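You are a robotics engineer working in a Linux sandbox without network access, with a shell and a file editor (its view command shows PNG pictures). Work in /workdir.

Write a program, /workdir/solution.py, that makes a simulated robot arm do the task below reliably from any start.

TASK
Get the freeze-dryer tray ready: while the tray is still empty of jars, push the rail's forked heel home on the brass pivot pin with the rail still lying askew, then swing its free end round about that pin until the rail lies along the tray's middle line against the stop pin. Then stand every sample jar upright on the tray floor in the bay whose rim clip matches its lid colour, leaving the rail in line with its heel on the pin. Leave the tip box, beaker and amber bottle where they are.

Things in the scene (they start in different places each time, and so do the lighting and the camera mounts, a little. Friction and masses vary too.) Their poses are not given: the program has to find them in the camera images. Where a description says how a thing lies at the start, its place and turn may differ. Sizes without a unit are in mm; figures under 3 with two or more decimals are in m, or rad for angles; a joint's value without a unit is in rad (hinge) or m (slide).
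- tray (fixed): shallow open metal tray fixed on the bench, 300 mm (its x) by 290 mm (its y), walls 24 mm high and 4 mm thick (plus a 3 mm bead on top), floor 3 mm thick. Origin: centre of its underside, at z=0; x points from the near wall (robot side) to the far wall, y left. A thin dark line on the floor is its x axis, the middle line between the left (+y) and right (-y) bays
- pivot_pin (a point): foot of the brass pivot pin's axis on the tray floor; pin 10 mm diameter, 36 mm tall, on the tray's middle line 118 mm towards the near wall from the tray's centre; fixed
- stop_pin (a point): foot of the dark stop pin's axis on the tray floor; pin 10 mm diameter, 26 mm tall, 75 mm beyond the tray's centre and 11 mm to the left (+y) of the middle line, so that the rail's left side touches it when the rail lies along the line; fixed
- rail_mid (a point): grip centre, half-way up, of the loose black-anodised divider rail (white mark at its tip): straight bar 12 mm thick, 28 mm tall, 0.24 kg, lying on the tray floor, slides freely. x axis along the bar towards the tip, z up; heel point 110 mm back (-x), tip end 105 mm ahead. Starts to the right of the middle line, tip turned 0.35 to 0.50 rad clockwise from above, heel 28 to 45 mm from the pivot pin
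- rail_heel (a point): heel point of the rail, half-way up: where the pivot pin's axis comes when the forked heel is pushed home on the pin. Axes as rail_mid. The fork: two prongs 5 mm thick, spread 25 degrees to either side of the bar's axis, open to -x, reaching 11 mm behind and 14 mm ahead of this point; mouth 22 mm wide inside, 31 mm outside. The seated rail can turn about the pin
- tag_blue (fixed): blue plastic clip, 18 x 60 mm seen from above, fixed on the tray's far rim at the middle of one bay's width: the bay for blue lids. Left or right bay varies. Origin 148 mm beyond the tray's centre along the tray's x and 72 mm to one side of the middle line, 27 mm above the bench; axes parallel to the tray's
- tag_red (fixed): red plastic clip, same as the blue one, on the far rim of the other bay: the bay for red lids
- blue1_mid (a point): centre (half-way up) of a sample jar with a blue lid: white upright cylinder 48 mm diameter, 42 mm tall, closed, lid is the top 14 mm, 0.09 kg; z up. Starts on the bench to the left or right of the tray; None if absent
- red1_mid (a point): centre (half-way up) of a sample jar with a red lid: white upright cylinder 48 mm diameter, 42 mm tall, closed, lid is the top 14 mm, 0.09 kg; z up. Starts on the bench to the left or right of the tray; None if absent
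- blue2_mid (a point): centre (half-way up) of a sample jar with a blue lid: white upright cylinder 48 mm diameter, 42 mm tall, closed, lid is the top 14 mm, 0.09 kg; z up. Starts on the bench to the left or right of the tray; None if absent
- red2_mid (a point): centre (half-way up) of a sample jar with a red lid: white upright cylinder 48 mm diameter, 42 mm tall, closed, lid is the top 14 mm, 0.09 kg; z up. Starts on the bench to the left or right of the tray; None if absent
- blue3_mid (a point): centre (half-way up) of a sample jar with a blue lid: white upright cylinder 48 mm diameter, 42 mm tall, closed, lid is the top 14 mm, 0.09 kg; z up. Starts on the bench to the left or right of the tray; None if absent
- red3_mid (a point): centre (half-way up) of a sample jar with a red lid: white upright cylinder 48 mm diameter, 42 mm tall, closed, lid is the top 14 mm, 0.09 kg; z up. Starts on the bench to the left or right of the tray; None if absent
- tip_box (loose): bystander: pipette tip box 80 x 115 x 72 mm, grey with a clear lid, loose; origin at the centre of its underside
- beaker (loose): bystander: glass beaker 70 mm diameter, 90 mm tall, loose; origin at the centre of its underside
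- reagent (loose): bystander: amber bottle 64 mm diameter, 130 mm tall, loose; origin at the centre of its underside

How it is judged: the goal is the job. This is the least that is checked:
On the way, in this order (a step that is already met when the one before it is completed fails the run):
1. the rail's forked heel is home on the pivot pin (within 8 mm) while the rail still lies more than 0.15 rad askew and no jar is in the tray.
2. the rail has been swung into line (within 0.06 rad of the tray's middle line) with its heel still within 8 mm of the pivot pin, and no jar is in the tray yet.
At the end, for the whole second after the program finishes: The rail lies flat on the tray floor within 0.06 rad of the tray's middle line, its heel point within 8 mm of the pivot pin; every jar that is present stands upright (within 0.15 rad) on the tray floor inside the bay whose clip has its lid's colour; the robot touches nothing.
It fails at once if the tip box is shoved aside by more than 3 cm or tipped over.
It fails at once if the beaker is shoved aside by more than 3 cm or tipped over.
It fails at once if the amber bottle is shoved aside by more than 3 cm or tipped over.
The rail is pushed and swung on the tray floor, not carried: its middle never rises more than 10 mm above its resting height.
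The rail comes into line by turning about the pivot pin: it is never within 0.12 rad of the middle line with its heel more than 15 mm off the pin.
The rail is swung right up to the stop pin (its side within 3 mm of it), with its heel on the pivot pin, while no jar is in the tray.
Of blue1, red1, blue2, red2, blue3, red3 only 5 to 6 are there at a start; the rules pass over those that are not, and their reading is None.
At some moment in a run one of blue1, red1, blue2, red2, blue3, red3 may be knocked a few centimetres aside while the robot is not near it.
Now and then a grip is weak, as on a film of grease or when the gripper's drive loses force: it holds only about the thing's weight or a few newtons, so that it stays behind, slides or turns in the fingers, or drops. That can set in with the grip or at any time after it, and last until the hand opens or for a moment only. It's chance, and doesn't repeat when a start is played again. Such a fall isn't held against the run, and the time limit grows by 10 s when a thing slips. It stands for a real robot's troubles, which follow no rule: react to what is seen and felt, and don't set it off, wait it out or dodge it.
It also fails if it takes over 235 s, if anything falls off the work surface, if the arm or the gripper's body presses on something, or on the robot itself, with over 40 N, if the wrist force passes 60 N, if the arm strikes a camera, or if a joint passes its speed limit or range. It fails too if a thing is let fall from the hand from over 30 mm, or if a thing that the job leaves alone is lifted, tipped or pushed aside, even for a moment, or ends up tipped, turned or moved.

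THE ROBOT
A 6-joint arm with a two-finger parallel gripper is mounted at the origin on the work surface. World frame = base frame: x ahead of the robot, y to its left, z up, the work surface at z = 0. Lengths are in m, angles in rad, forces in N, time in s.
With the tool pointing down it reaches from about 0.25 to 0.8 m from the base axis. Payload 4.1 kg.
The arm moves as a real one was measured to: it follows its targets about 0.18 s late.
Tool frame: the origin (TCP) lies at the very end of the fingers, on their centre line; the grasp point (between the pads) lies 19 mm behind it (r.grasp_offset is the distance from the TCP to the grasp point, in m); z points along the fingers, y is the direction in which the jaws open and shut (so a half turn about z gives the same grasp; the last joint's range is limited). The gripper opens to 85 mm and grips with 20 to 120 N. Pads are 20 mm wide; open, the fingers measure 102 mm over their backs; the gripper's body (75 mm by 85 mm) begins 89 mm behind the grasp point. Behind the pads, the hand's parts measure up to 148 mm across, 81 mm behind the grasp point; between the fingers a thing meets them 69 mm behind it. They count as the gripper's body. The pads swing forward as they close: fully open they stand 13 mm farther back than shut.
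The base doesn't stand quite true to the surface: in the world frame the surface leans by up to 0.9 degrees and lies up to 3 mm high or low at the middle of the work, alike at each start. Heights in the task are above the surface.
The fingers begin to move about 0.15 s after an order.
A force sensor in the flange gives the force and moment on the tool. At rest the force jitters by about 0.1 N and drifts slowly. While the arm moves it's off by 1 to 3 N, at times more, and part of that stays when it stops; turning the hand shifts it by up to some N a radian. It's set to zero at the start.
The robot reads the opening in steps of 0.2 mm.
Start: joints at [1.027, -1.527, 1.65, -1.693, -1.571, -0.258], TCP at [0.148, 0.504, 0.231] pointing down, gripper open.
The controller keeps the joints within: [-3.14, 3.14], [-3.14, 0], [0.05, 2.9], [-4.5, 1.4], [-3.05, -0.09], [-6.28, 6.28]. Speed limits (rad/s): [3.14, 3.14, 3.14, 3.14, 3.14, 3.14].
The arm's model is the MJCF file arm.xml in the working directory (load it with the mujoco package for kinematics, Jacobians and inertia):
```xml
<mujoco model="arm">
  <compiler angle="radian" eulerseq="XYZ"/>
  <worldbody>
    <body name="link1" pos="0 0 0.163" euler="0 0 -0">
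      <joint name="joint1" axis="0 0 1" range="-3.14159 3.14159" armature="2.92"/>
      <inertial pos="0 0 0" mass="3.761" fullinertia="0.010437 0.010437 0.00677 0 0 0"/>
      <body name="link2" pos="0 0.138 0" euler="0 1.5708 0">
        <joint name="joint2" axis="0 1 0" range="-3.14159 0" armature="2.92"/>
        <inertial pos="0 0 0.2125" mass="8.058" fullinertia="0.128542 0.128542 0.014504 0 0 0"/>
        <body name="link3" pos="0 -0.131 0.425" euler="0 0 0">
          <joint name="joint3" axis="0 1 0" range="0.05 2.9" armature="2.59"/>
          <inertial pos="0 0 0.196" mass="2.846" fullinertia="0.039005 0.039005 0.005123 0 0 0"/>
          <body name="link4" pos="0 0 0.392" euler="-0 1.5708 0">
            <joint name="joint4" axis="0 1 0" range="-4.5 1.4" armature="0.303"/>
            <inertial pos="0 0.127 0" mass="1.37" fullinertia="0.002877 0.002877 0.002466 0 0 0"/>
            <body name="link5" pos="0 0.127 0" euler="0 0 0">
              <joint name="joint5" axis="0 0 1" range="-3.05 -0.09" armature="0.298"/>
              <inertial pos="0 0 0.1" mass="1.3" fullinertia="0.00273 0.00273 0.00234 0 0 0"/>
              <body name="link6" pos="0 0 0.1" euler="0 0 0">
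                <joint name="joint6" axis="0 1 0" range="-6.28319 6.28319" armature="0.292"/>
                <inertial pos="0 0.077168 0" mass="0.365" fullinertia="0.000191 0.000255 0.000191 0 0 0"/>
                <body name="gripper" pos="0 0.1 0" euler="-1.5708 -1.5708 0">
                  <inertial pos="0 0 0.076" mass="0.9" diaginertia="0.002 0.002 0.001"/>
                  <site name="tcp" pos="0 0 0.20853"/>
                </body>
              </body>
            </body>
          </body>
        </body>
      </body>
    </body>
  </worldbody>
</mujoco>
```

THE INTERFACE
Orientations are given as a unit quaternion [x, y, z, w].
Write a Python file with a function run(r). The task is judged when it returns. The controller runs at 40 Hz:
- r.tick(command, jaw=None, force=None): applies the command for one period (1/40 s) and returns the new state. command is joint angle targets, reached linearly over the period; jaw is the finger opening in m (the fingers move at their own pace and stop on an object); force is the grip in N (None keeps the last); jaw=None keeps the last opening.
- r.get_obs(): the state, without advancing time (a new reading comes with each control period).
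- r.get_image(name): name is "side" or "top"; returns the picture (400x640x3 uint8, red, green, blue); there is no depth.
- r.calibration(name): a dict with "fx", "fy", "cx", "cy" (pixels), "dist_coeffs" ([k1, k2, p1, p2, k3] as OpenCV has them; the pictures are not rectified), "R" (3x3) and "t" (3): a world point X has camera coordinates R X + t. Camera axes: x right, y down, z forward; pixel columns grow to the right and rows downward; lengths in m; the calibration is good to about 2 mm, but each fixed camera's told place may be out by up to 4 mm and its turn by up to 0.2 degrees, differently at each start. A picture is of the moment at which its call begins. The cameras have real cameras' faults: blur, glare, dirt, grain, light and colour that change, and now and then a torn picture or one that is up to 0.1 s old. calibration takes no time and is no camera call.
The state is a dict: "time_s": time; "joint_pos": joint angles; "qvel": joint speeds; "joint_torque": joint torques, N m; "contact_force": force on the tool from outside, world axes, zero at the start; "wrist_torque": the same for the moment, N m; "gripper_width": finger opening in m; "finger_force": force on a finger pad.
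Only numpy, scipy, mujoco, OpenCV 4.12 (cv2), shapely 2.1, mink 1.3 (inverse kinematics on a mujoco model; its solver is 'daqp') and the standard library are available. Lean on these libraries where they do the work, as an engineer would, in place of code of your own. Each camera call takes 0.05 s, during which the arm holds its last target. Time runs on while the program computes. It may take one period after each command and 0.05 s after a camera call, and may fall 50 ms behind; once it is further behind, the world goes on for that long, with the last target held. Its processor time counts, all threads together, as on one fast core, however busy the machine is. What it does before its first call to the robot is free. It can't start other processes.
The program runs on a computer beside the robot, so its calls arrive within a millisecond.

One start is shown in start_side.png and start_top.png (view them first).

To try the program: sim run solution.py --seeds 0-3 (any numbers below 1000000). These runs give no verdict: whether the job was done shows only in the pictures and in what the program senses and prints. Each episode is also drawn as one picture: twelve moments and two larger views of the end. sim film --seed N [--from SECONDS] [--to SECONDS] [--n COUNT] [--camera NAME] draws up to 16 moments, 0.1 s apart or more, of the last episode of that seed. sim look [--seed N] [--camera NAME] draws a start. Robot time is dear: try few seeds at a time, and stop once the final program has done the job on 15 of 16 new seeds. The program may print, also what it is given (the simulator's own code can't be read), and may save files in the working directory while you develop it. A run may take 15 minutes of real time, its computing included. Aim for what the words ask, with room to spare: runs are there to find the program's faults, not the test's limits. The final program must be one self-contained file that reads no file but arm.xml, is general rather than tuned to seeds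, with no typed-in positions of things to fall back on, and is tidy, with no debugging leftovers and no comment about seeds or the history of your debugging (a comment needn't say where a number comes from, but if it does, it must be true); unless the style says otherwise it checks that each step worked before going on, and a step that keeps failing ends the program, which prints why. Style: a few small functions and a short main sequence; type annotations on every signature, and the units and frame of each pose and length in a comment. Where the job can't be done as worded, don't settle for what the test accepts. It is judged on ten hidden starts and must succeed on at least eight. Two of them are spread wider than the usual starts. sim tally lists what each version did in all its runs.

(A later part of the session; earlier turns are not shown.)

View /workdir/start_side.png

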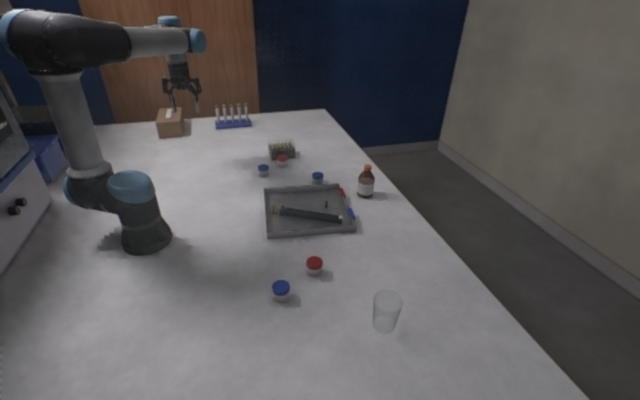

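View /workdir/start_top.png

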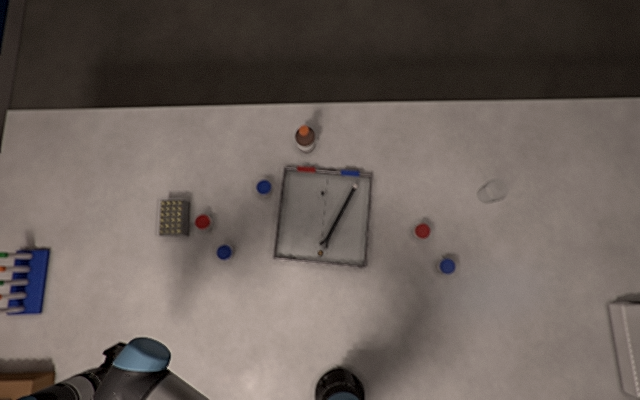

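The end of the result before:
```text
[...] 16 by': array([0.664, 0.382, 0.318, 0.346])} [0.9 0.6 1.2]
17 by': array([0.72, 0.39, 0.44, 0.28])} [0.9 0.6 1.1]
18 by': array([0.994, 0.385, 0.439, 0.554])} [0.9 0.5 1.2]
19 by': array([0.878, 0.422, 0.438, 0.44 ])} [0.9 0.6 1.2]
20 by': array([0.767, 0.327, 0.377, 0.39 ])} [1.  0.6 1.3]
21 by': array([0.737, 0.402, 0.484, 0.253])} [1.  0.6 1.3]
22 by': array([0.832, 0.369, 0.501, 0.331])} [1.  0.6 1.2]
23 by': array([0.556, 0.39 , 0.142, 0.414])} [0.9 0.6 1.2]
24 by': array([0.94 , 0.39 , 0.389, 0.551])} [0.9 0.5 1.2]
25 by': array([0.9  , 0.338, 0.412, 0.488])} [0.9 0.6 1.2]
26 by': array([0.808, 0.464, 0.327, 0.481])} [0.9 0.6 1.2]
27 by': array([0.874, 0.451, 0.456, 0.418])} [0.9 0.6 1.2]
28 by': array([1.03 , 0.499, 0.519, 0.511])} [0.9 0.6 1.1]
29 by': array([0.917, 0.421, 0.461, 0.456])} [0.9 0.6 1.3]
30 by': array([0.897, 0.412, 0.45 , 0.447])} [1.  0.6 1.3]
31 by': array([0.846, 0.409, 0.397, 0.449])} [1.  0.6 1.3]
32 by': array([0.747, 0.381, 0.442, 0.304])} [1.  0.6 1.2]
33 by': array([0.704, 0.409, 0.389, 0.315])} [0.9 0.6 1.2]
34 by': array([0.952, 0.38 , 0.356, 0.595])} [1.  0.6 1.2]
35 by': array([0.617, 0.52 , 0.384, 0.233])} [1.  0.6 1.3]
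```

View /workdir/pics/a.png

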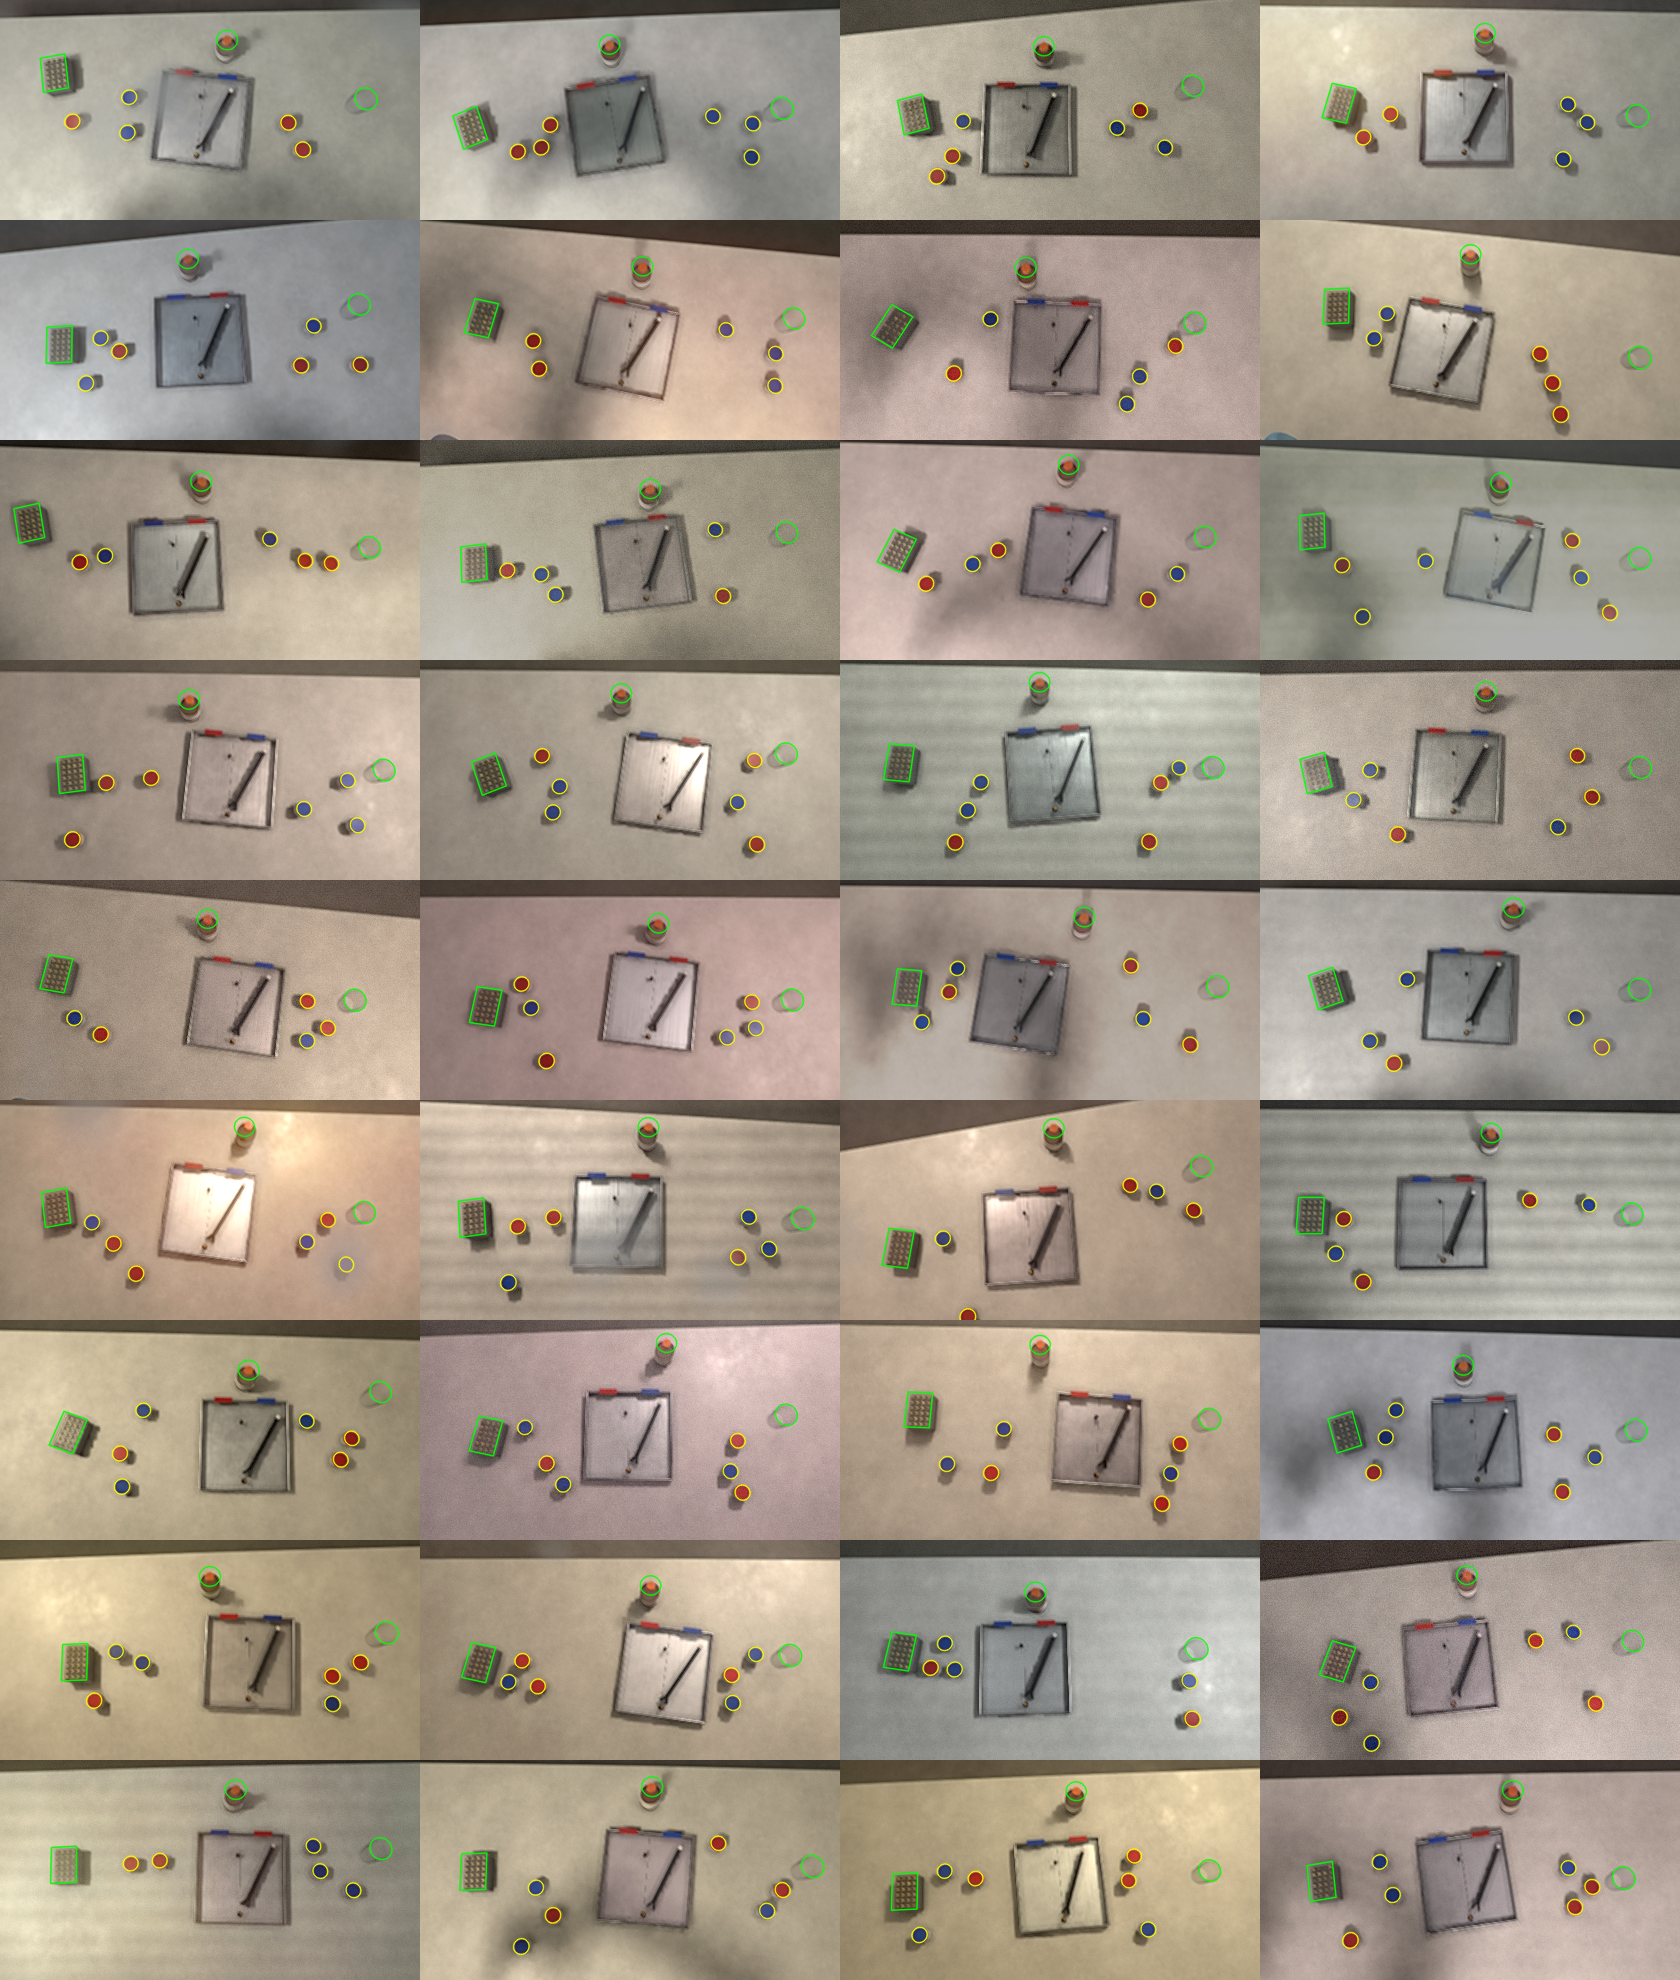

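```bash
cd /workdir; cat > p2.py <<'E'


# ---------------------------------------------------------------- moving

PERIOD = 1 / 40  # s
LAG = 0.18  # s by which the arm follows its targets


def pointing(yaw: float, lean: float = 0.0) -> Rotation:
    """Tool down with its x axis at `yaw` (rad) and the jaws across that; `lean` (rad) swings the fingertips to +x."""
    return Rotation.from_euler("ZYX", [yaw, -lean, np.pi])


class Arm:
    """Straight-line motion of the TCP in the work frame, with a guard on the force."""

    def __init__(self, r: Any) -> None:
        self.r, self.state = r, r.get_obs()
        model = mujoco.MjModel.from_xml_path("arm.xml")
        self.target, self.actual = mink.Configuration(model), mink.Configuration(model)
        self.target.update(self.state["joint_pos"])
        self.task = mink.FrameTask("tcp", "site", position_cost=1.0, orientation_cost=1.0)
        self.frame = mink.SE3.identity()  # the work frame in the base frame
        self.jaw: float | None = None  # ordered opening, m

    def tcp(self, joints: mink.Configuration) -> tuple[Array, Rotation]:
        pose = self.frame.inverse() @ joints.get_transform_frame_to_world("tcp", "site")
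        return pose.translation(), Rotation.from_matrix(pose.rotation().as_matrix())

    def position(self) -> Array:
        """Measured position of the TCP (m)."""
        self.actual.update(self.state["joint_pos"])
        return self.tcp(self.actual)[0]

    def force(self) -> Array:
        """Force on the tool (N), with the sensor's offset."""
        return self.frame.rotation().as_matrix().T @ self.state["contact_force"]

    def step(self, position: Array, turn: Rotation) -> None:
        """Aim the TCP at `position` (m) and `turn` for one period."""
        self.task.set_target(self.frame @ mink.SE3.from_rotation_and_translation(
            mink.SO3.from_matrix(turn.as_matrix()), position))
        for _ in range(2):
            self.target.integrate_inplace(mink.solve_ik(self.target, [self.task], PERIOD, "daqp", 1e-6), PERIOD)
        self.tick()

    def tick(self) -> None:
        self.state = self.r.tick(self.target.q, jaw=self.jaw, force=GRIP)
        LOG.append(np.r_[self.state["time_s"], self.tcp(self.target)[0], self.position(), self.force(), self.state["gripper_width"], self.state["finger_force"], self.state["wrist_torque"]])

    def wait(self, seconds: float) -> Array:
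        """Hold still; returns the mean force (N) over the last 0.1 s."""
        forces = []
        for _ in range(round(seconds / PERIOD)):
            self.tick()
            forces.append(self.force())
        return np.mean(forces[-4:], axis=0)

    def move(self, position: Array, turn: Rotation | None = None, speed: float = 0.35) -> None:
        start, start_turn = self.tcp(self.target)
        spin = np.zeros(3) if turn is None else (turn * start_turn.inv()).as_rotvec()
        length, angle = np.linalg.norm(position - start), np.linalg.norm(spin)
        seconds = max(length / speed * 1.5, np.sqrt(length * 4), angle * 1.0, 0.2)
        for t in np.linspace(0, 1, int(seconds / PERIOD) + 1)[1:]:
            s = t * t * (3 - 2 * t)
            self.step(start + s * (position - start), Rotation.from_rotvec(s * spin) * start_turn)

    def feel(self, travel: Array, speed: float, limit: float=4.0) -> Array | None:
        zero = self.wait(0.35)
        start, turn = self.tcp(self.target)
        length = np.linalg.norm(travel)
        for s in np.arange(0, length, speed*PERIOD):
            self.step(start + s / length * travel, turn)
            if (zero - self.force()) @ travel / length > limit:
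                p=self.position()
                self.step(p - 0.001*travel/length, turn)
                return p
        return None
GRIP=40
LOG=[]
E
cat > e1.py <<'E'
def run(r):
    import pickle
    arm=Arm(r);top,side=Camera(r,'top'),Camera(r,'side');top.snap(5)
    m,yaw,sd=find_clips(top,box(.45,-.35,.9,.35),np.arange(-.6,.61,.06),(1,-1))
    arm.frame=frame_at(m-.148*heading(yaw),yaw);print(arm.frame, arm.tcp(arm.target)[1].as_euler('ZYX'))
    arm.jaw=0.0
    A=np.array
    try:
      for xy,yw,d,sp in [((-.11,.115),-np.pi/2,(0,1),.005),((.09,.115),-np.pi/2,(0,1),.01),((-.11,-.115),-np.pi/2,(0,-1),.01),((-.12,-.09),0,(-1,0),.01),((-.175,-.09),0,(1,0),.01),((-.11,-.172),-np.pi/2,(0,1),.01)][:5]:
        p=arm.tcp(arm.target)[0]
        if p[2]<.06: arm.move(A([*p[:2],.07]))
        else: arm.move(A([*xy,.2]),pointing(yw))
        arm.move(A([*xy,.07]),pointing(yw));arm.move(A([*xy,.014]))
        f=arm.feel(A([0,0,-.025]),sp);arm.wait(.4)
        arm.move(f+[0,0,.012])
        w=arm.feel(A([*d,0])*.03,sp);arm.wait(.4);print(f*1000,w*1000,arm.state['time_s'])
        arm.move(A([*xy,.016]))
      arm.move(A([-.175,-.09,.1]));arm.jaw=.085;arm.wait(1);arm.move(A([-.25,-.45,.1]),pointing(np.pi/2*0));arm.wait(.5)
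      cv2.imwrite('/workdir/pics/hand.png',cv2.resize(r.get_image('side')[...,::-1],None,fx=3,fy=3,interpolation=cv2.INTER_CUBIC))
    finally: np.save('/workdir/log.npy',LOG)
E
cat p1.py p2.py e1.py > x.py; sim run x.py --seeds 0; python3 -c "import matplotlib; print('mpl')"; python3 - <<'E'
import numpy as np
L=np.load('/workdir/log.npy');np.set_printoptions(precision=2,suppress=True,linewidth=200)
F=np.linalg.norm(L[:,7:10],axis=1)
from scipy.signal import find_peaks
for p in find_peaks(F,height=6,distance=30)[0][:4]:
    print(np.c_[L[p-14:p+10,0],L[p-14:p+10,1:7]*1000,L[p-14:p+10,7:10]]);print()
E
```

```text
seed 0: ran (47.29 s, 0.79 s of it while the program computed)
  peaks (forces smoothed over 0.04 s; joint_speed as a share of its limit): {'wrist_N': 30.66, 'joint_speed': 0.46}
  printed:
    SE3(wxyz=[ 0.99762  0.       0.      -0.06895], xyz=[0.56365 0.04426 0.     ]) [ 1.42301167e+00  1.08911491e-04 -3.14157137e+00]
    [-1.09971206e+02  1.15005005e+02 -8.98954953e-02] [-109.95478439  130.31412584   11.90115892] 13.2667
    [ 90.0122448  115.00415773  -0.23289438] [ 90.02840769 130.71114129  11.76247717] 20.4417
    [-109.97422519 -115.0083932     3.27437352] [-109.96432932 -132.01478093   15.25906384] 27.8167
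    [-119.94969511  -90.05345715    2.8326529 ] [-139.51434765  -90.04442716   14.88798459] 35.7667
    [-1.74997542e+02 -9.00043691e+01  4.53371502e-03] [-163.29981855  -90.00909453   11.99270634] 42.0917
seed 0 drawn, picture: /workdir/pics/film_37_0.png
1 run
[[   2.44 -308.52  268.91  216.95 -339.57  293.71  219.68    3.54   -1.53   -1.07]
 [   2.47 -303.94  265.35  216.56 -335.13  290.27  219.31    3.68   -2.22    0.04]
 [   2.49 -299.34  261.79  216.16 -330.66  286.81  218.92    2.82   -3.     -0.77]
 [   2.52 -294.74  258.22  215.77 -326.16  283.34  218.53    3.24   -3.34   -0.33]
 [   2.54 -290.15  254.66  215.38 -321.65  279.85  218.15    2.41   -3.51    0.06]
 [   2.57 -285.55  251.09  214.99 -317.12  276.35  217.76    4.12   -3.55    0.47]
 [   2.59 -280.95  247.53  214.59 -312.57  272.83  217.37    3.09   -3.71   -0.1 ]
 [   2.62 -276.37  243.98  214.2  -308.02  269.31  216.98    3.92   -3.7    -0.26]
 [   2.64 -271.79  240.43  213.81 -303.46  265.78  216.59    4.14   -3.81   -0.28]
 [   2.67 -267.22  236.89  213.42 -298.89  262.25  216.19    3.99   -3.78   -0.36]
 [   2.69 -262.67  233.36  213.03 -294.32  258.7   215.8     3.51   -4.28   -0.33]
 [   2.72 -258.13  229.84  212.65 -289.71  255.18  215.46    4.19   -2.67   -1.19]
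 [   2.74 -253.62  226.34  212.26 -285.15  251.64  215.06    4.26   -3.29   -1.41]
 [   2.77 -249.12  222.85  211.88 -280.59  248.09  214.65    4.83   -3.02   -1.25]
 [   2.79 -244.65  219.39  211.49 -276.04  244.55  214.25    4.47   -4.47   -0.85]
 [   2.82 -240.21  215.95  211.12 -271.5   241.02  213.84    4.31   -4.64   -0.01]
 [   2.84 -235.8   212.53  210.74 -266.96  237.5   213.46    3.95   -5.53   -0.03]
 [   2.87 -231.42  209.13  210.36 -262.43  233.99  213.07    4.16   -6.16    0.24]
 [   2.89 -227.07  205.76  209.99 -257.92  230.49  212.68    4.09   -6.69    0.52]
 [   2.92 -222.77  202.42  209.63 -253.44  227.02  212.3     4.92   -5.35   -0.37]
 [   2.94 -218.5   199.11  209.26 -248.98  223.55  211.92    4.77   -5.11   -0.13]
 [   2.97 -214.28  195.84  208.9  -244.54  220.1   211.54    4.17   -5.46    0.6 ]
 [   2.99 -210.1   192.6   208.54 -240.13  216.67  211.16    3.72   -7.51    0.01]
 [   3.02 -205.97  189.4   208.19 -235.74  213.27  210.76    3.36   -8.29    1.06]]

[[   3.22 -174.97  165.37  205.55 -202.08  187.07  207.91    2.87   -8.46    0.71]
 [   3.24 -171.39  162.59  205.24 -198.09  183.96  207.57    3.39   -7.96    0.26]
 [   3.27 -167.88  159.87  204.94 -194.15  180.89  207.23    3.18   -7.77    0.73]
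 [   3.29 -164.45  157.21  204.65 -190.27  177.86  206.9     2.96   -8.     -0.44]
 [   3.32 -161.1   154.61  204.36 -186.44  174.88  206.57    3.58   -9.22   -0.06]
 [   3.34 -157.83  152.08  204.08 -182.69  171.95  206.25    2.77   -8.91   -0.54]
 [   3.37 -154.64  149.61  203.81 -179.    169.07  205.94    2.47   -9.24   -0.22]
 [   3.39 -151.55  147.21  203.55 -175.38  166.24  205.63    1.65   -8.63    0.26]
 [   3.42 -148.54  144.88  203.29 -171.83  163.47  205.32    1.34   -8.73    0.38]
 [   3.44 -145.62  142.62  203.04 -168.35  160.76  205.02    1.92   -8.42    0.73]
 [   3.47 -142.8   140.43  202.8  -164.95  158.1   204.74    1.69   -8.24   -0.09]
 [   3.49 -140.08  138.32  202.57 -161.63  155.5   204.45    1.81   -7.79   -0.64]
 [   3.52 -137.46  136.29  202.34 -158.39  152.97  204.17    2.17   -8.08   -0.84]
 [   3.54 -134.94  134.33  202.13 -155.24  150.51  203.9     2.23   -8.88   -1.4 ]
 [   3.57 -132.52  132.46  201.92 -152.17  148.1   203.64    1.78   -9.8    -0.12]
 [   3.59 -130.21  130.67  201.73 -149.19  145.77  203.38    1.25   -8.28   -0.25]
 [   3.62 -128.02  128.97  201.54 -146.31  143.51  203.13    1.12   -9.25   -1.06]
 [   3.64 -125.93  127.35  201.36 -143.51  141.33  202.89    0.74   -9.07   -1.31]
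 [   3.67 -123.96  125.82  201.19 -140.82  139.22  202.66    0.85   -8.96   -0.29]
 [   3.69 -122.11  124.39  201.03 -138.23  137.18  202.43    1.08   -9.46   -0.1 ]
 [   3.72 -120.38  123.05  200.89 -135.73  135.23  202.21    0.82   -9.27   -0.41]
 [   3.74 -118.78  121.8   200.75 -133.35  133.36  202.01    0.64   -9.36   -0.24]
 [   3.77 -117.3   120.66  200.62 -131.07  131.57  201.81    1.16   -9.53    0.25]
 [   3.79 -115.95  119.61  200.51 -128.9   129.86  201.62    0.96   -9.58    0.1 ]]

[[   3.99 -110.08  115.06  200.01 -115.82  119.57  200.53    0.09   -8.48    0.47]
 [   4.02 -110.    115.    200.   -114.76  118.75  200.42   -0.12   -8.41    0.08]
 [   4.04 -110.    115.    199.51 -113.83  118.01  200.32    0.32   -9.01    0.18]
 [   4.07 -110.    115.    198.1  -113.04  117.39  200.24    0.25   -9.13    0.6 ]
 [   4.09 -110.    115.    195.84 -112.38  116.88  200.15    0.3    -9.07    0.06]
 [   4.12 -110.    115.    192.8  -111.83  116.46  199.97    0.63   -9.61    0.34]
 [   4.14 -110.    115.    189.04 -111.37  116.14  199.58    0.2    -9.7     0.38]
 [   4.17 -110.    115.    184.65 -110.99  115.9   198.89   -0.02   -9.45    0.8 ]
 [   4.19 -110.    115.    179.69 -110.73  115.69  197.72    0.21   -9.45    0.9 ]
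 [   4.22 -110.    115.    174.23 -110.45  115.56  196.15    0.7    -9.34    1.63]
 [   4.24 -110.    115.    168.34 -110.23  115.46  194.05    0.41   -9.62    1.85]
 [   4.27 -110.    115.    162.1  -110.05  115.38  191.37    0.46   -9.67    1.32]
 [   4.29 -110.    115.    155.57 -109.89  115.33  188.12   -0.15   -9.09    1.11]
 [   4.32 -110.    115.    148.83 -109.77  115.29  184.38   -0.03   -8.95    1.05]
 [   4.34 -110.    115.    141.95 -109.65  115.26  180.14   -0.37   -9.64    0.45]
 [   4.37 -110.    115.    135.   -109.55  115.24  175.41   -0.64   -9.08    0.52]
 [   4.39 -110.    115.    128.05 -109.46  115.23  170.28   -0.58   -8.61    0.73]
 [   4.42 -110.    115.    121.17 -109.38  115.23  164.77   -0.69   -8.74    0.9 ]
 [   4.44 -110.    115.    114.43 -109.3   115.22  158.95    0.32   -9.56    0.61]
 [   4.47 -110.    115.    107.9  -109.25  115.23  152.87   -0.03   -8.35   -0.1 ]
 [   4.49 -110.    115.    101.66 -109.19  115.23  146.62    0.24   -8.58    0.  ]
 [   4.52 -110.    115.     95.77 -109.16  115.23  140.24    0.15   -9.04   -0.21]
 [   4.54 -110.    115.     90.31 -109.14  115.22  133.8     0.52   -8.11   -0.38]
 [   4.57 -110.    115.     85.35 -109.14  115.21  127.38    0.71   -8.87   -0.53]]

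[[   4.82 -110.    115.     62.93 -109.91  115.01   78.88    0.19   -9.28   -0.85]
 [   4.84 -110.    115.     59.44 -109.91  115.01   76.47    0.03   -9.23   -0.  ]
 [   4.87 -110.    115.     55.48 -109.87  115.02   74.19    0.17   -9.59    0.31]
 [   4.89 -110.    115.     51.18 -109.82  115.04   71.88    0.24   -9.06    0.54]
 [   4.92 -110.    115.     46.65 -109.76  115.05   69.4     0.53   -8.91    0.85]
 [   4.94 -110.    115.     42.   -109.7   115.07   66.68    0.37   -8.88    1.05]
 [   4.97 -110.    115.     37.35 -109.66  115.09   63.68    0.24   -9.24    1.08]
 [   4.99 -110.    115.     32.82 -109.62  115.1    60.39    0.84   -9.16    0.94]
 [   5.02 -110.    115.     28.52 -109.59  115.11   56.83    0.46   -9.5     0.47]
 [   5.04 -110.    115.     24.56 -109.57  115.1    53.05    0.19   -9.7     0.32]
 [   5.07 -110.    115.     21.07 -109.57  115.11   49.11    0.35   -9.72   -0.54]
 [   5.09 -110.    115.     18.15 -109.58  115.1    45.06   -0.32   -9.06   -0.64]
 [   5.12 -110.    115.     15.92 -109.61  115.09   41.02   -0.59   -9.29   -0.33]
 [   5.14 -110.    115.     14.5  -109.65  115.08   37.05   -0.94   -9.95   -1.81]
 [   5.17 -110.    115.     14.   -109.71  115.06   33.27   -0.33  -10.6    -0.92]
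 [   5.19 -110.    115.     14.   -109.78  115.04   29.75   -0.05  -10.32   -0.64]
 [   5.22 -110.    115.     14.   -109.88  115.02   26.63    0.84   -9.68   -0.43]
 [   5.24 -110.    115.     14.   -109.98  114.99   23.95    0.46   -9.58   -0.85]
 [   5.27 -110.    115.     14.   -110.04  114.97   21.75    0.66   -9.81   -0.67]
 [   5.29 -110.    115.     14.   -110.09  114.96   19.99    0.37   -9.35   -0.75]
 [   5.32 -110.    115.     14.   -110.12  114.95   18.6     0.33   -9.12   -1.29]
 [   5.34 -110.    115.     14.   -110.08  114.97   17.6     0.01   -9.     -0.33]
 [   5.37 -110.    115.     14.   -110.03  114.97   16.8     0.15   -9.     -0.05]
 [   5.39 -110.    115.     14.   -110.06  114.97   16.11   -0.11   -8.83   -0.29]]

Traceback (most recent call last):
  File "<string>", line 1, in <module>
    import matplotlib; print('mpl')
    ^^^^^^^^^^^^^^^^^
ModuleNotFoundError: No module named 'matplotlib'
```

```bash
cd /workdir; cat > plot.py <<'E'
import numpy as np,cv2,sys
def plot(L,t0,t1,name='pics/p.png'):
    L=L[(L[:,0]>=t0)&(L[:,0]<=t1)];t=L[:,0];W=1900;rows=[]
    for lab,Y in(('pos mm',L[:,4:7]*1000),('cmd-act',(L[:,1:4]-L[:,4:7]).clip(-.005,.005)*1000),('F',L[:,7:10]),('w/ff',np.c_[L[:,10]*1000,L[:,11]])):
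        im=np.full((300,W,3),255,'u1');lo,hi=Y.min(),Y.max()+1e-6
        for v in np.linspace(lo,hi,7): y=int(290-(v-lo)/(hi-lo)*280);cv2.line(im,(0,y),(W,y),(225,)*3);cv2.putText(im,f'{v:.1f}',(0,y),0,.45,(0,0,0))
        for s in np.arange(np.ceil(t0),t1,max(1,round((t1-t0)/40))): x=int((s-t0)/(t1-t0)*W);cv2.line(im,(x,0),(x,300),(225,)*3);cv2.putText(im,f'{s:.0f}',(x,298),0,.45,(0,0,0))
        for y,c in zip(Y.T,((0,0,255),(0,150,0),(255,0,0))): cv2.polylines(im,[np.c_[(t-t0)/(t1-t0)*W,290-(y-lo)/(hi-lo)*280].astype('i4')],False,c,1,cv2.LINE_AA)
        cv2.putText(im,lab,(80,20),0,.6,(0,0,0));rows.append(im)
    cv2.imwrite(name,np.vstack(rows))
if __name__=='__main__': plot(np.load(sys.argv[1]),float(sys.argv[2]),float(sys.argv[3]))
E
python3 plot.py log.npy 5 43; python3 - <<'E'
import numpy as np
L=np.load('/workdir/log.npy');np.set_printoptions(precision=2,suppress=True,linewidth=200)
from scipy.signal import find_peaks
P=find_peaks(L[:,9],height=8,distance=30)[0]
for p in P[1:2]:
    print(np.c_[L[p-14:p+10,0],L[p-14:p+10,1:7]*1000,L[p-14:p+10,7:10]]);print()
p=np.searchsorted(L[:,0],19.9);print(np.c_[L[p-14:p+14,0],L[p-14:p+14,1:7]*1000,L[p-14:p+14,7:10]])
E
```

View /workdir/pics/p.png

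View /workdir/pics/hand.png

View /workdir/pics/film_37_0.png

```text
[[ 16.94  90.   115.     1.    90.   115.     2.76   0.09  -9.43  -0.11]
 [ 16.97  90.   115.     0.75  90.   115.     2.51   0.02  -9.58  -0.08]
 [ 16.99  90.   115.     0.5   90.   114.99   2.25   0.31  -9.51   0.14]
 [ 17.02  90.   115.     0.25  90.01 115.     2.01   0.23  -9.25   0.18]
 [ 17.04  90.   115.    -0.    90.   115.     1.75  -0.02  -9.5    0.65]
 [ 17.07  90.   115.    -0.25  90.   115.     1.5    0.27  -9.39   0.21]
 [ 17.09  90.   115.    -0.5   90.   115.     1.25   0.26  -9.15   0.7 ]
 [ 17.12  90.   115.    -0.75  90.   115.     1.     0.23  -9.01   0.59]
 [ 17.14  90.   115.    -1.    90.   115.01   0.75   0.21  -8.78   0.5 ]
 [ 17.17  90.   115.    -1.25  90.   115.     0.51   0.05  -9.16   0.46]
 [ 17.19  90.   115.    -1.5   90.   115.     0.25   0.19  -9.16   0.21]
 [ 17.22  90.   115.    -1.75  90.   115.01   0.01   0.14  -9.15   0.02]
 [ 17.24  90.   115.    -2.    90.01 115.    -0.23  -1.26  -9.37   7.95]
 [ 17.27  90.01 115.     0.77  90.09 115.    -0.28  -3.92 -10.     9.73]
 [ 17.29  90.01 115.     0.77  90.12 115.01  -0.31  -5.14 -10.7   11.7 ]
 [ 17.32  90.01 115.     0.77  90.12 115.01  -0.25  -3.99 -10.31   7.93]
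 [ 17.34  90.01 115.     0.77  90.06 115.01  -0.18  -2.    -9.82   3.75]
 [ 17.37  90.01 115.     0.77  90.02 115.01  -0.12  -0.53  -9.5    0.56]
 [ 17.39  90.01 115.     0.77  90.02 115.01  -0.05   0.39  -9.54   0.03]
 [ 17.42  90.01 115.     0.77  90.02 115.01   0.06   0.05  -9.47  -0.33]
 [ 17.44  90.01 115.     0.77  90.02 115.01   0.18   0.06  -9.61  -0.15]
 [ 17.47  90.01 115.     0.77  90.03 115.01   0.29   0.17  -9.79  -0.01]
 [ 17.49  90.01 115.     0.77  90.03 115.01   0.39   0.09  -9.7   -0.16]
 [ 17.52  90.01 115.     0.77  90.03 115.01   0.48  -0.02  -9.54  -0.16]]

[[ 19.57  90.01 128.25  11.77  90.02 126.5   11.77   0.45  -9.32   0.1 ]
 [ 19.59  90.01 128.5   11.77  90.01 126.75  11.77   0.29  -8.93  -0.18]
 [ 19.62  90.01 128.75  11.77  90.01 127.01  11.77   0.44  -8.94   0.08]
 [ 19.64  90.01 129.    11.77  90.01 127.25  11.76   0.12  -8.72   0.19]
 [ 19.67  90.01 129.25  11.77  90.01 127.5   11.76  -0.05  -8.84  -0.08]
 [ 19.69  90.01 129.5   11.77  90.02 127.75  11.77   0.28  -9.27   0.11]
 [ 19.72  90.01 129.75  11.77  90.02 128.    11.77  -0.03  -9.25   0.38]
 [ 19.74  90.01 130.    11.77  90.01 128.25  11.76  -0.07  -9.32   0.2 ]
 [ 19.77  90.01 130.25  11.77  90.01 128.5   11.77   0.28  -9.22   0.16]
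 [ 19.79  90.01 130.5   11.77  90.02 128.75  11.77  -0.06  -9.15   0.09]
 [ 19.82  90.01 130.75  11.77  90.02 129.    11.77  -0.    -9.53   0.29]
 [ 19.84  90.01 131.    11.77  90.01 129.25  11.76   0.1   -9.26  -0.23]
 [ 19.87  90.01 131.25  11.77  90.01 129.5   11.77   0.03  -9.74  -0.14]
 [ 19.89  90.01 131.5   11.77  90.02 129.75  11.77  -0.06  -9.33   0.04]
 [ 19.92  90.01 131.75  11.77  90.02 130.    11.77   0.23  -9.46   0.07]
 [ 19.94  90.01 132.    11.77  90.01 130.25  11.76   0.02  -9.29  -0.01]
 [ 19.97  90.01 132.25  11.77  90.01 130.49  11.76   0.24  -9.51   0.27]
 [ 19.99  90.01 132.5   11.77  90.02 130.67  11.77  -0.   -12.22   0.88]
 [ 20.02  90.01 132.75  11.77  90.03 130.71  11.76  -0.8  -13.49   1.3 ]
 [ 20.04  90.03 129.71  11.76  90.04 130.76  11.77  -1.36 -15.07   2.17]
 [ 20.07  90.03 129.71  11.76  90.04 130.8   11.77  -1.39 -16.27   2.31]
 [ 20.09  90.03 129.71  11.76  90.06 130.72  11.78  -1.39 -14.77   1.87]
 [ 20.12  90.03 129.71  11.76  90.08 130.6   11.78  -1.19 -13.09   1.51]
 [ 20.14  90.03 129.71  11.76  90.07 130.53  11.77  -0.64 -11.72   0.83]
 [ 20.17  90.03 129.71  11.76  90.06 130.48  11.77  -0.26 -10.14   0.45]
 [ 20.19  90.03 129.71  11.76  90.06 130.42  11.78   0.22  -9.19   0.25]
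 [ 20.22  90.03 129.71  11.76  90.05 130.35  11.77  -0.05  -9.21   0.21]
 [ 20.24  90.03 129.71  11.76  90.05 130.25  11.78   0.    -9.21   0.14]]
```

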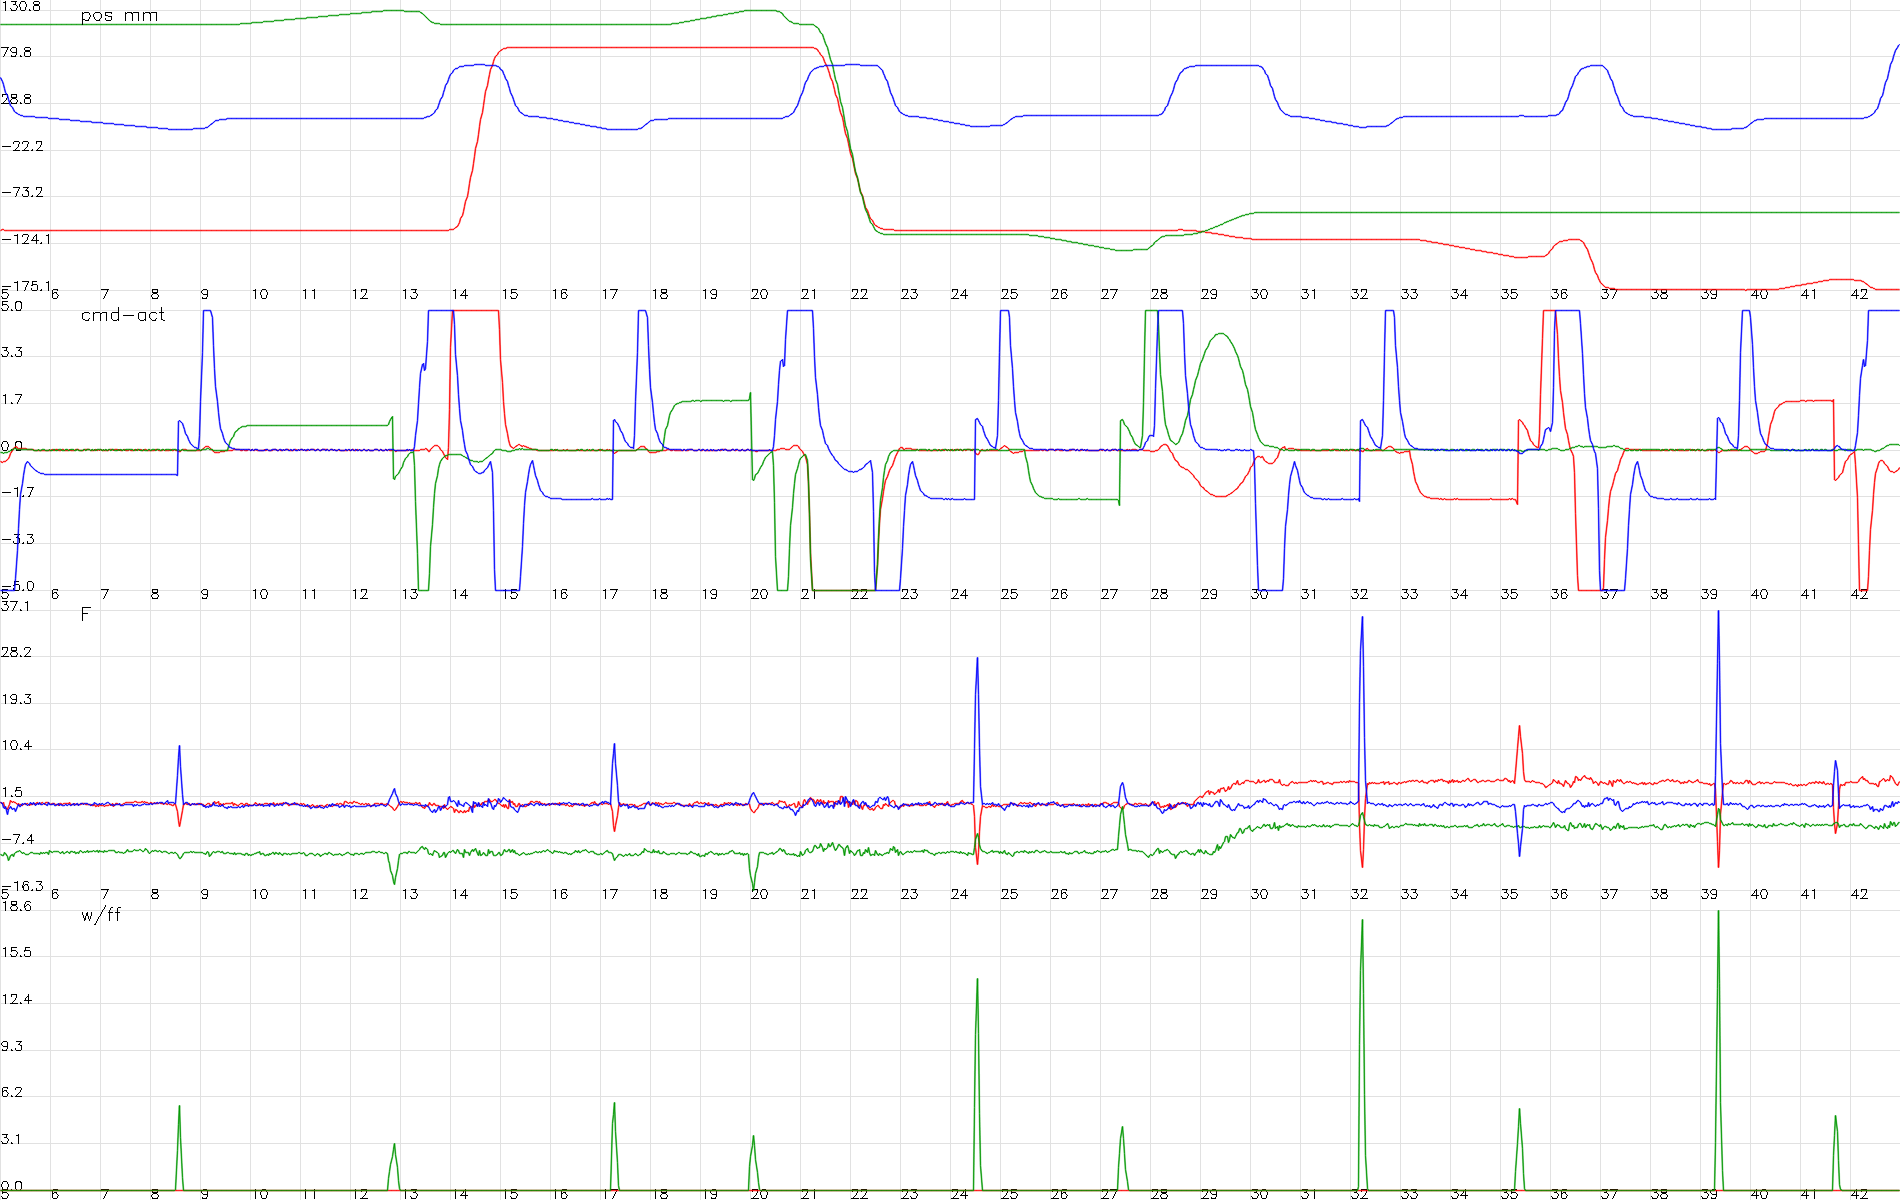

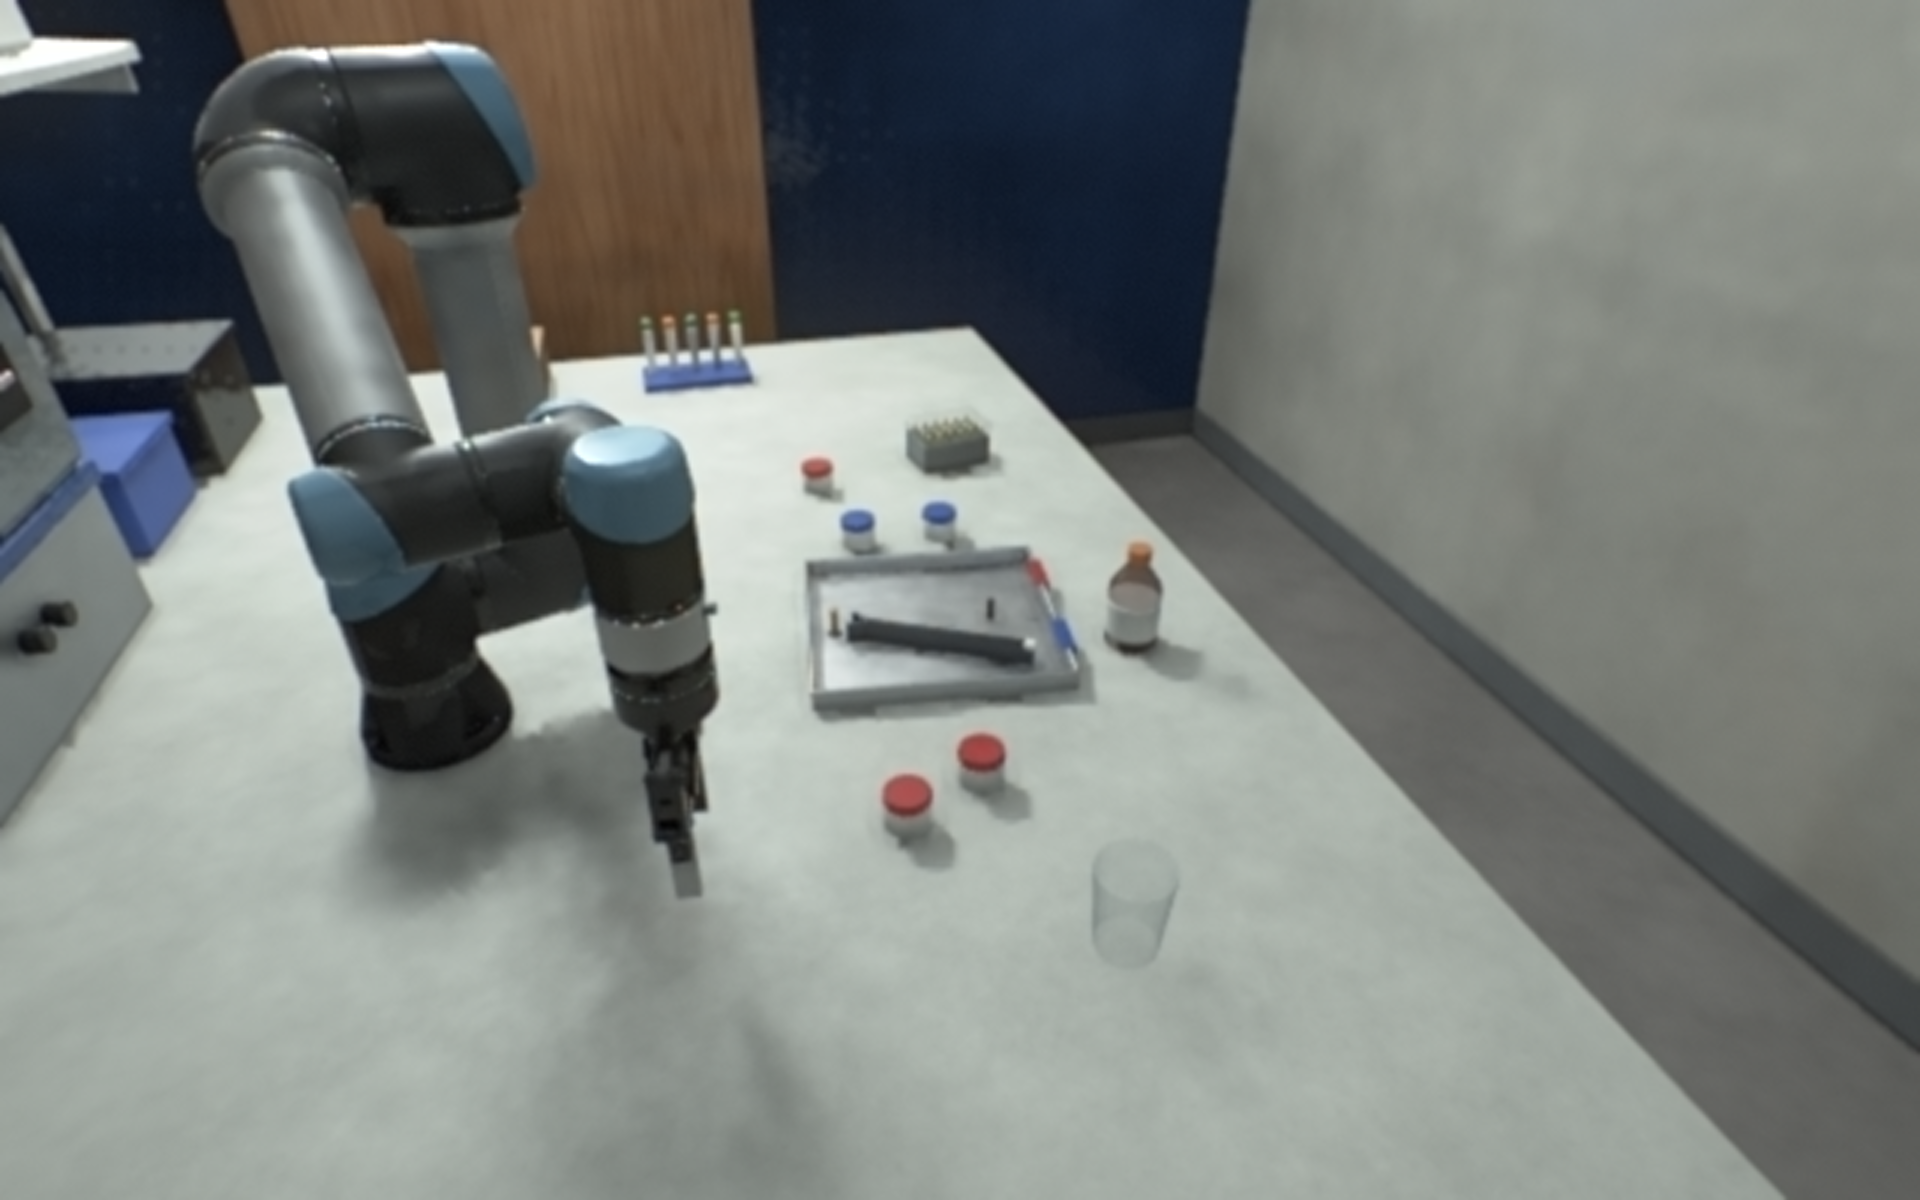

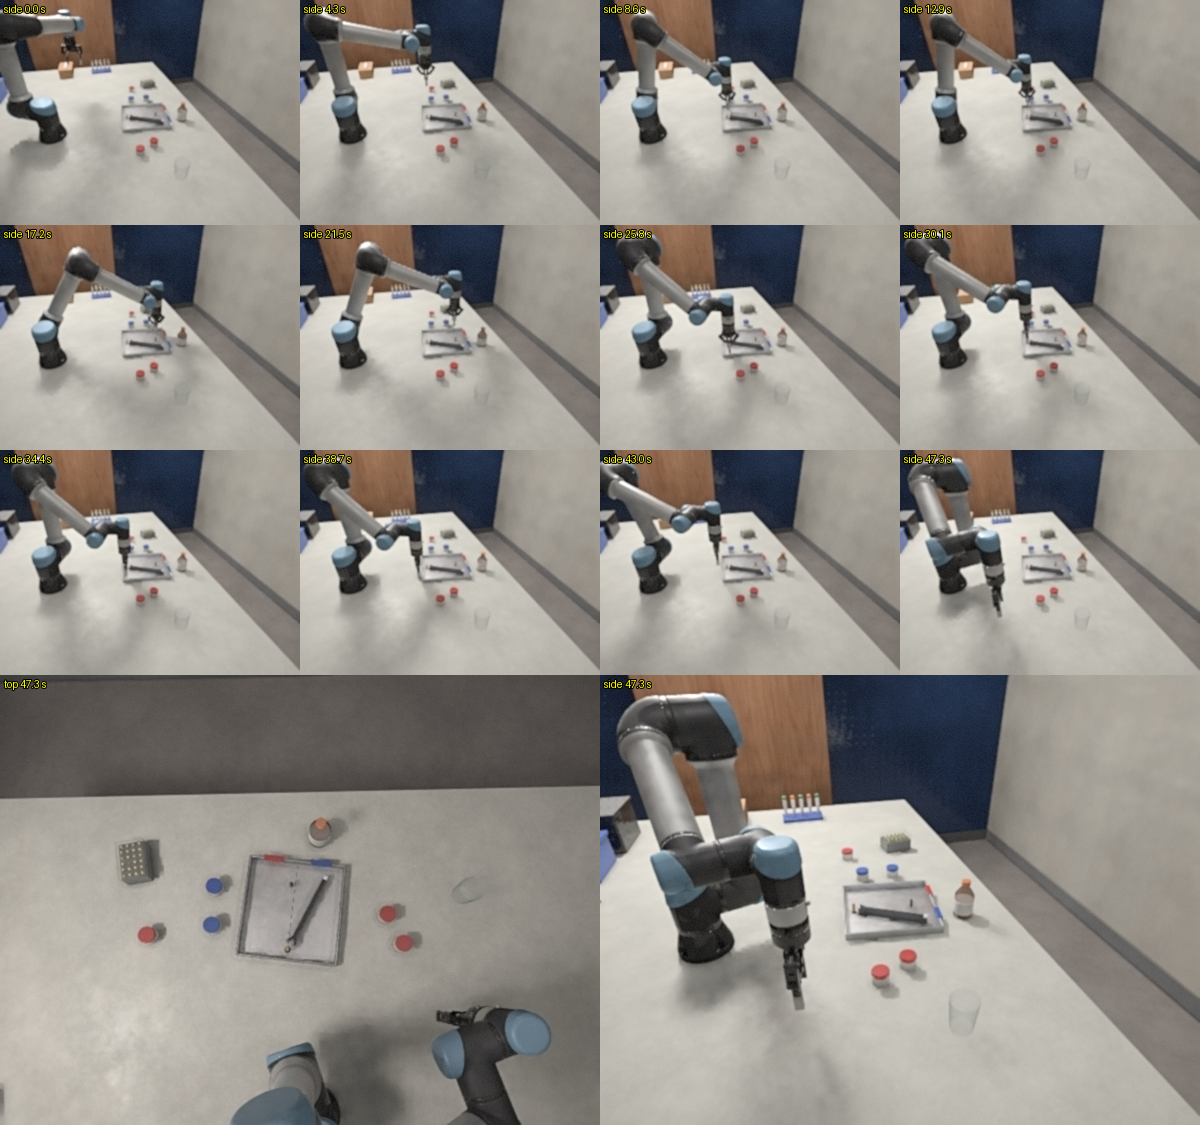

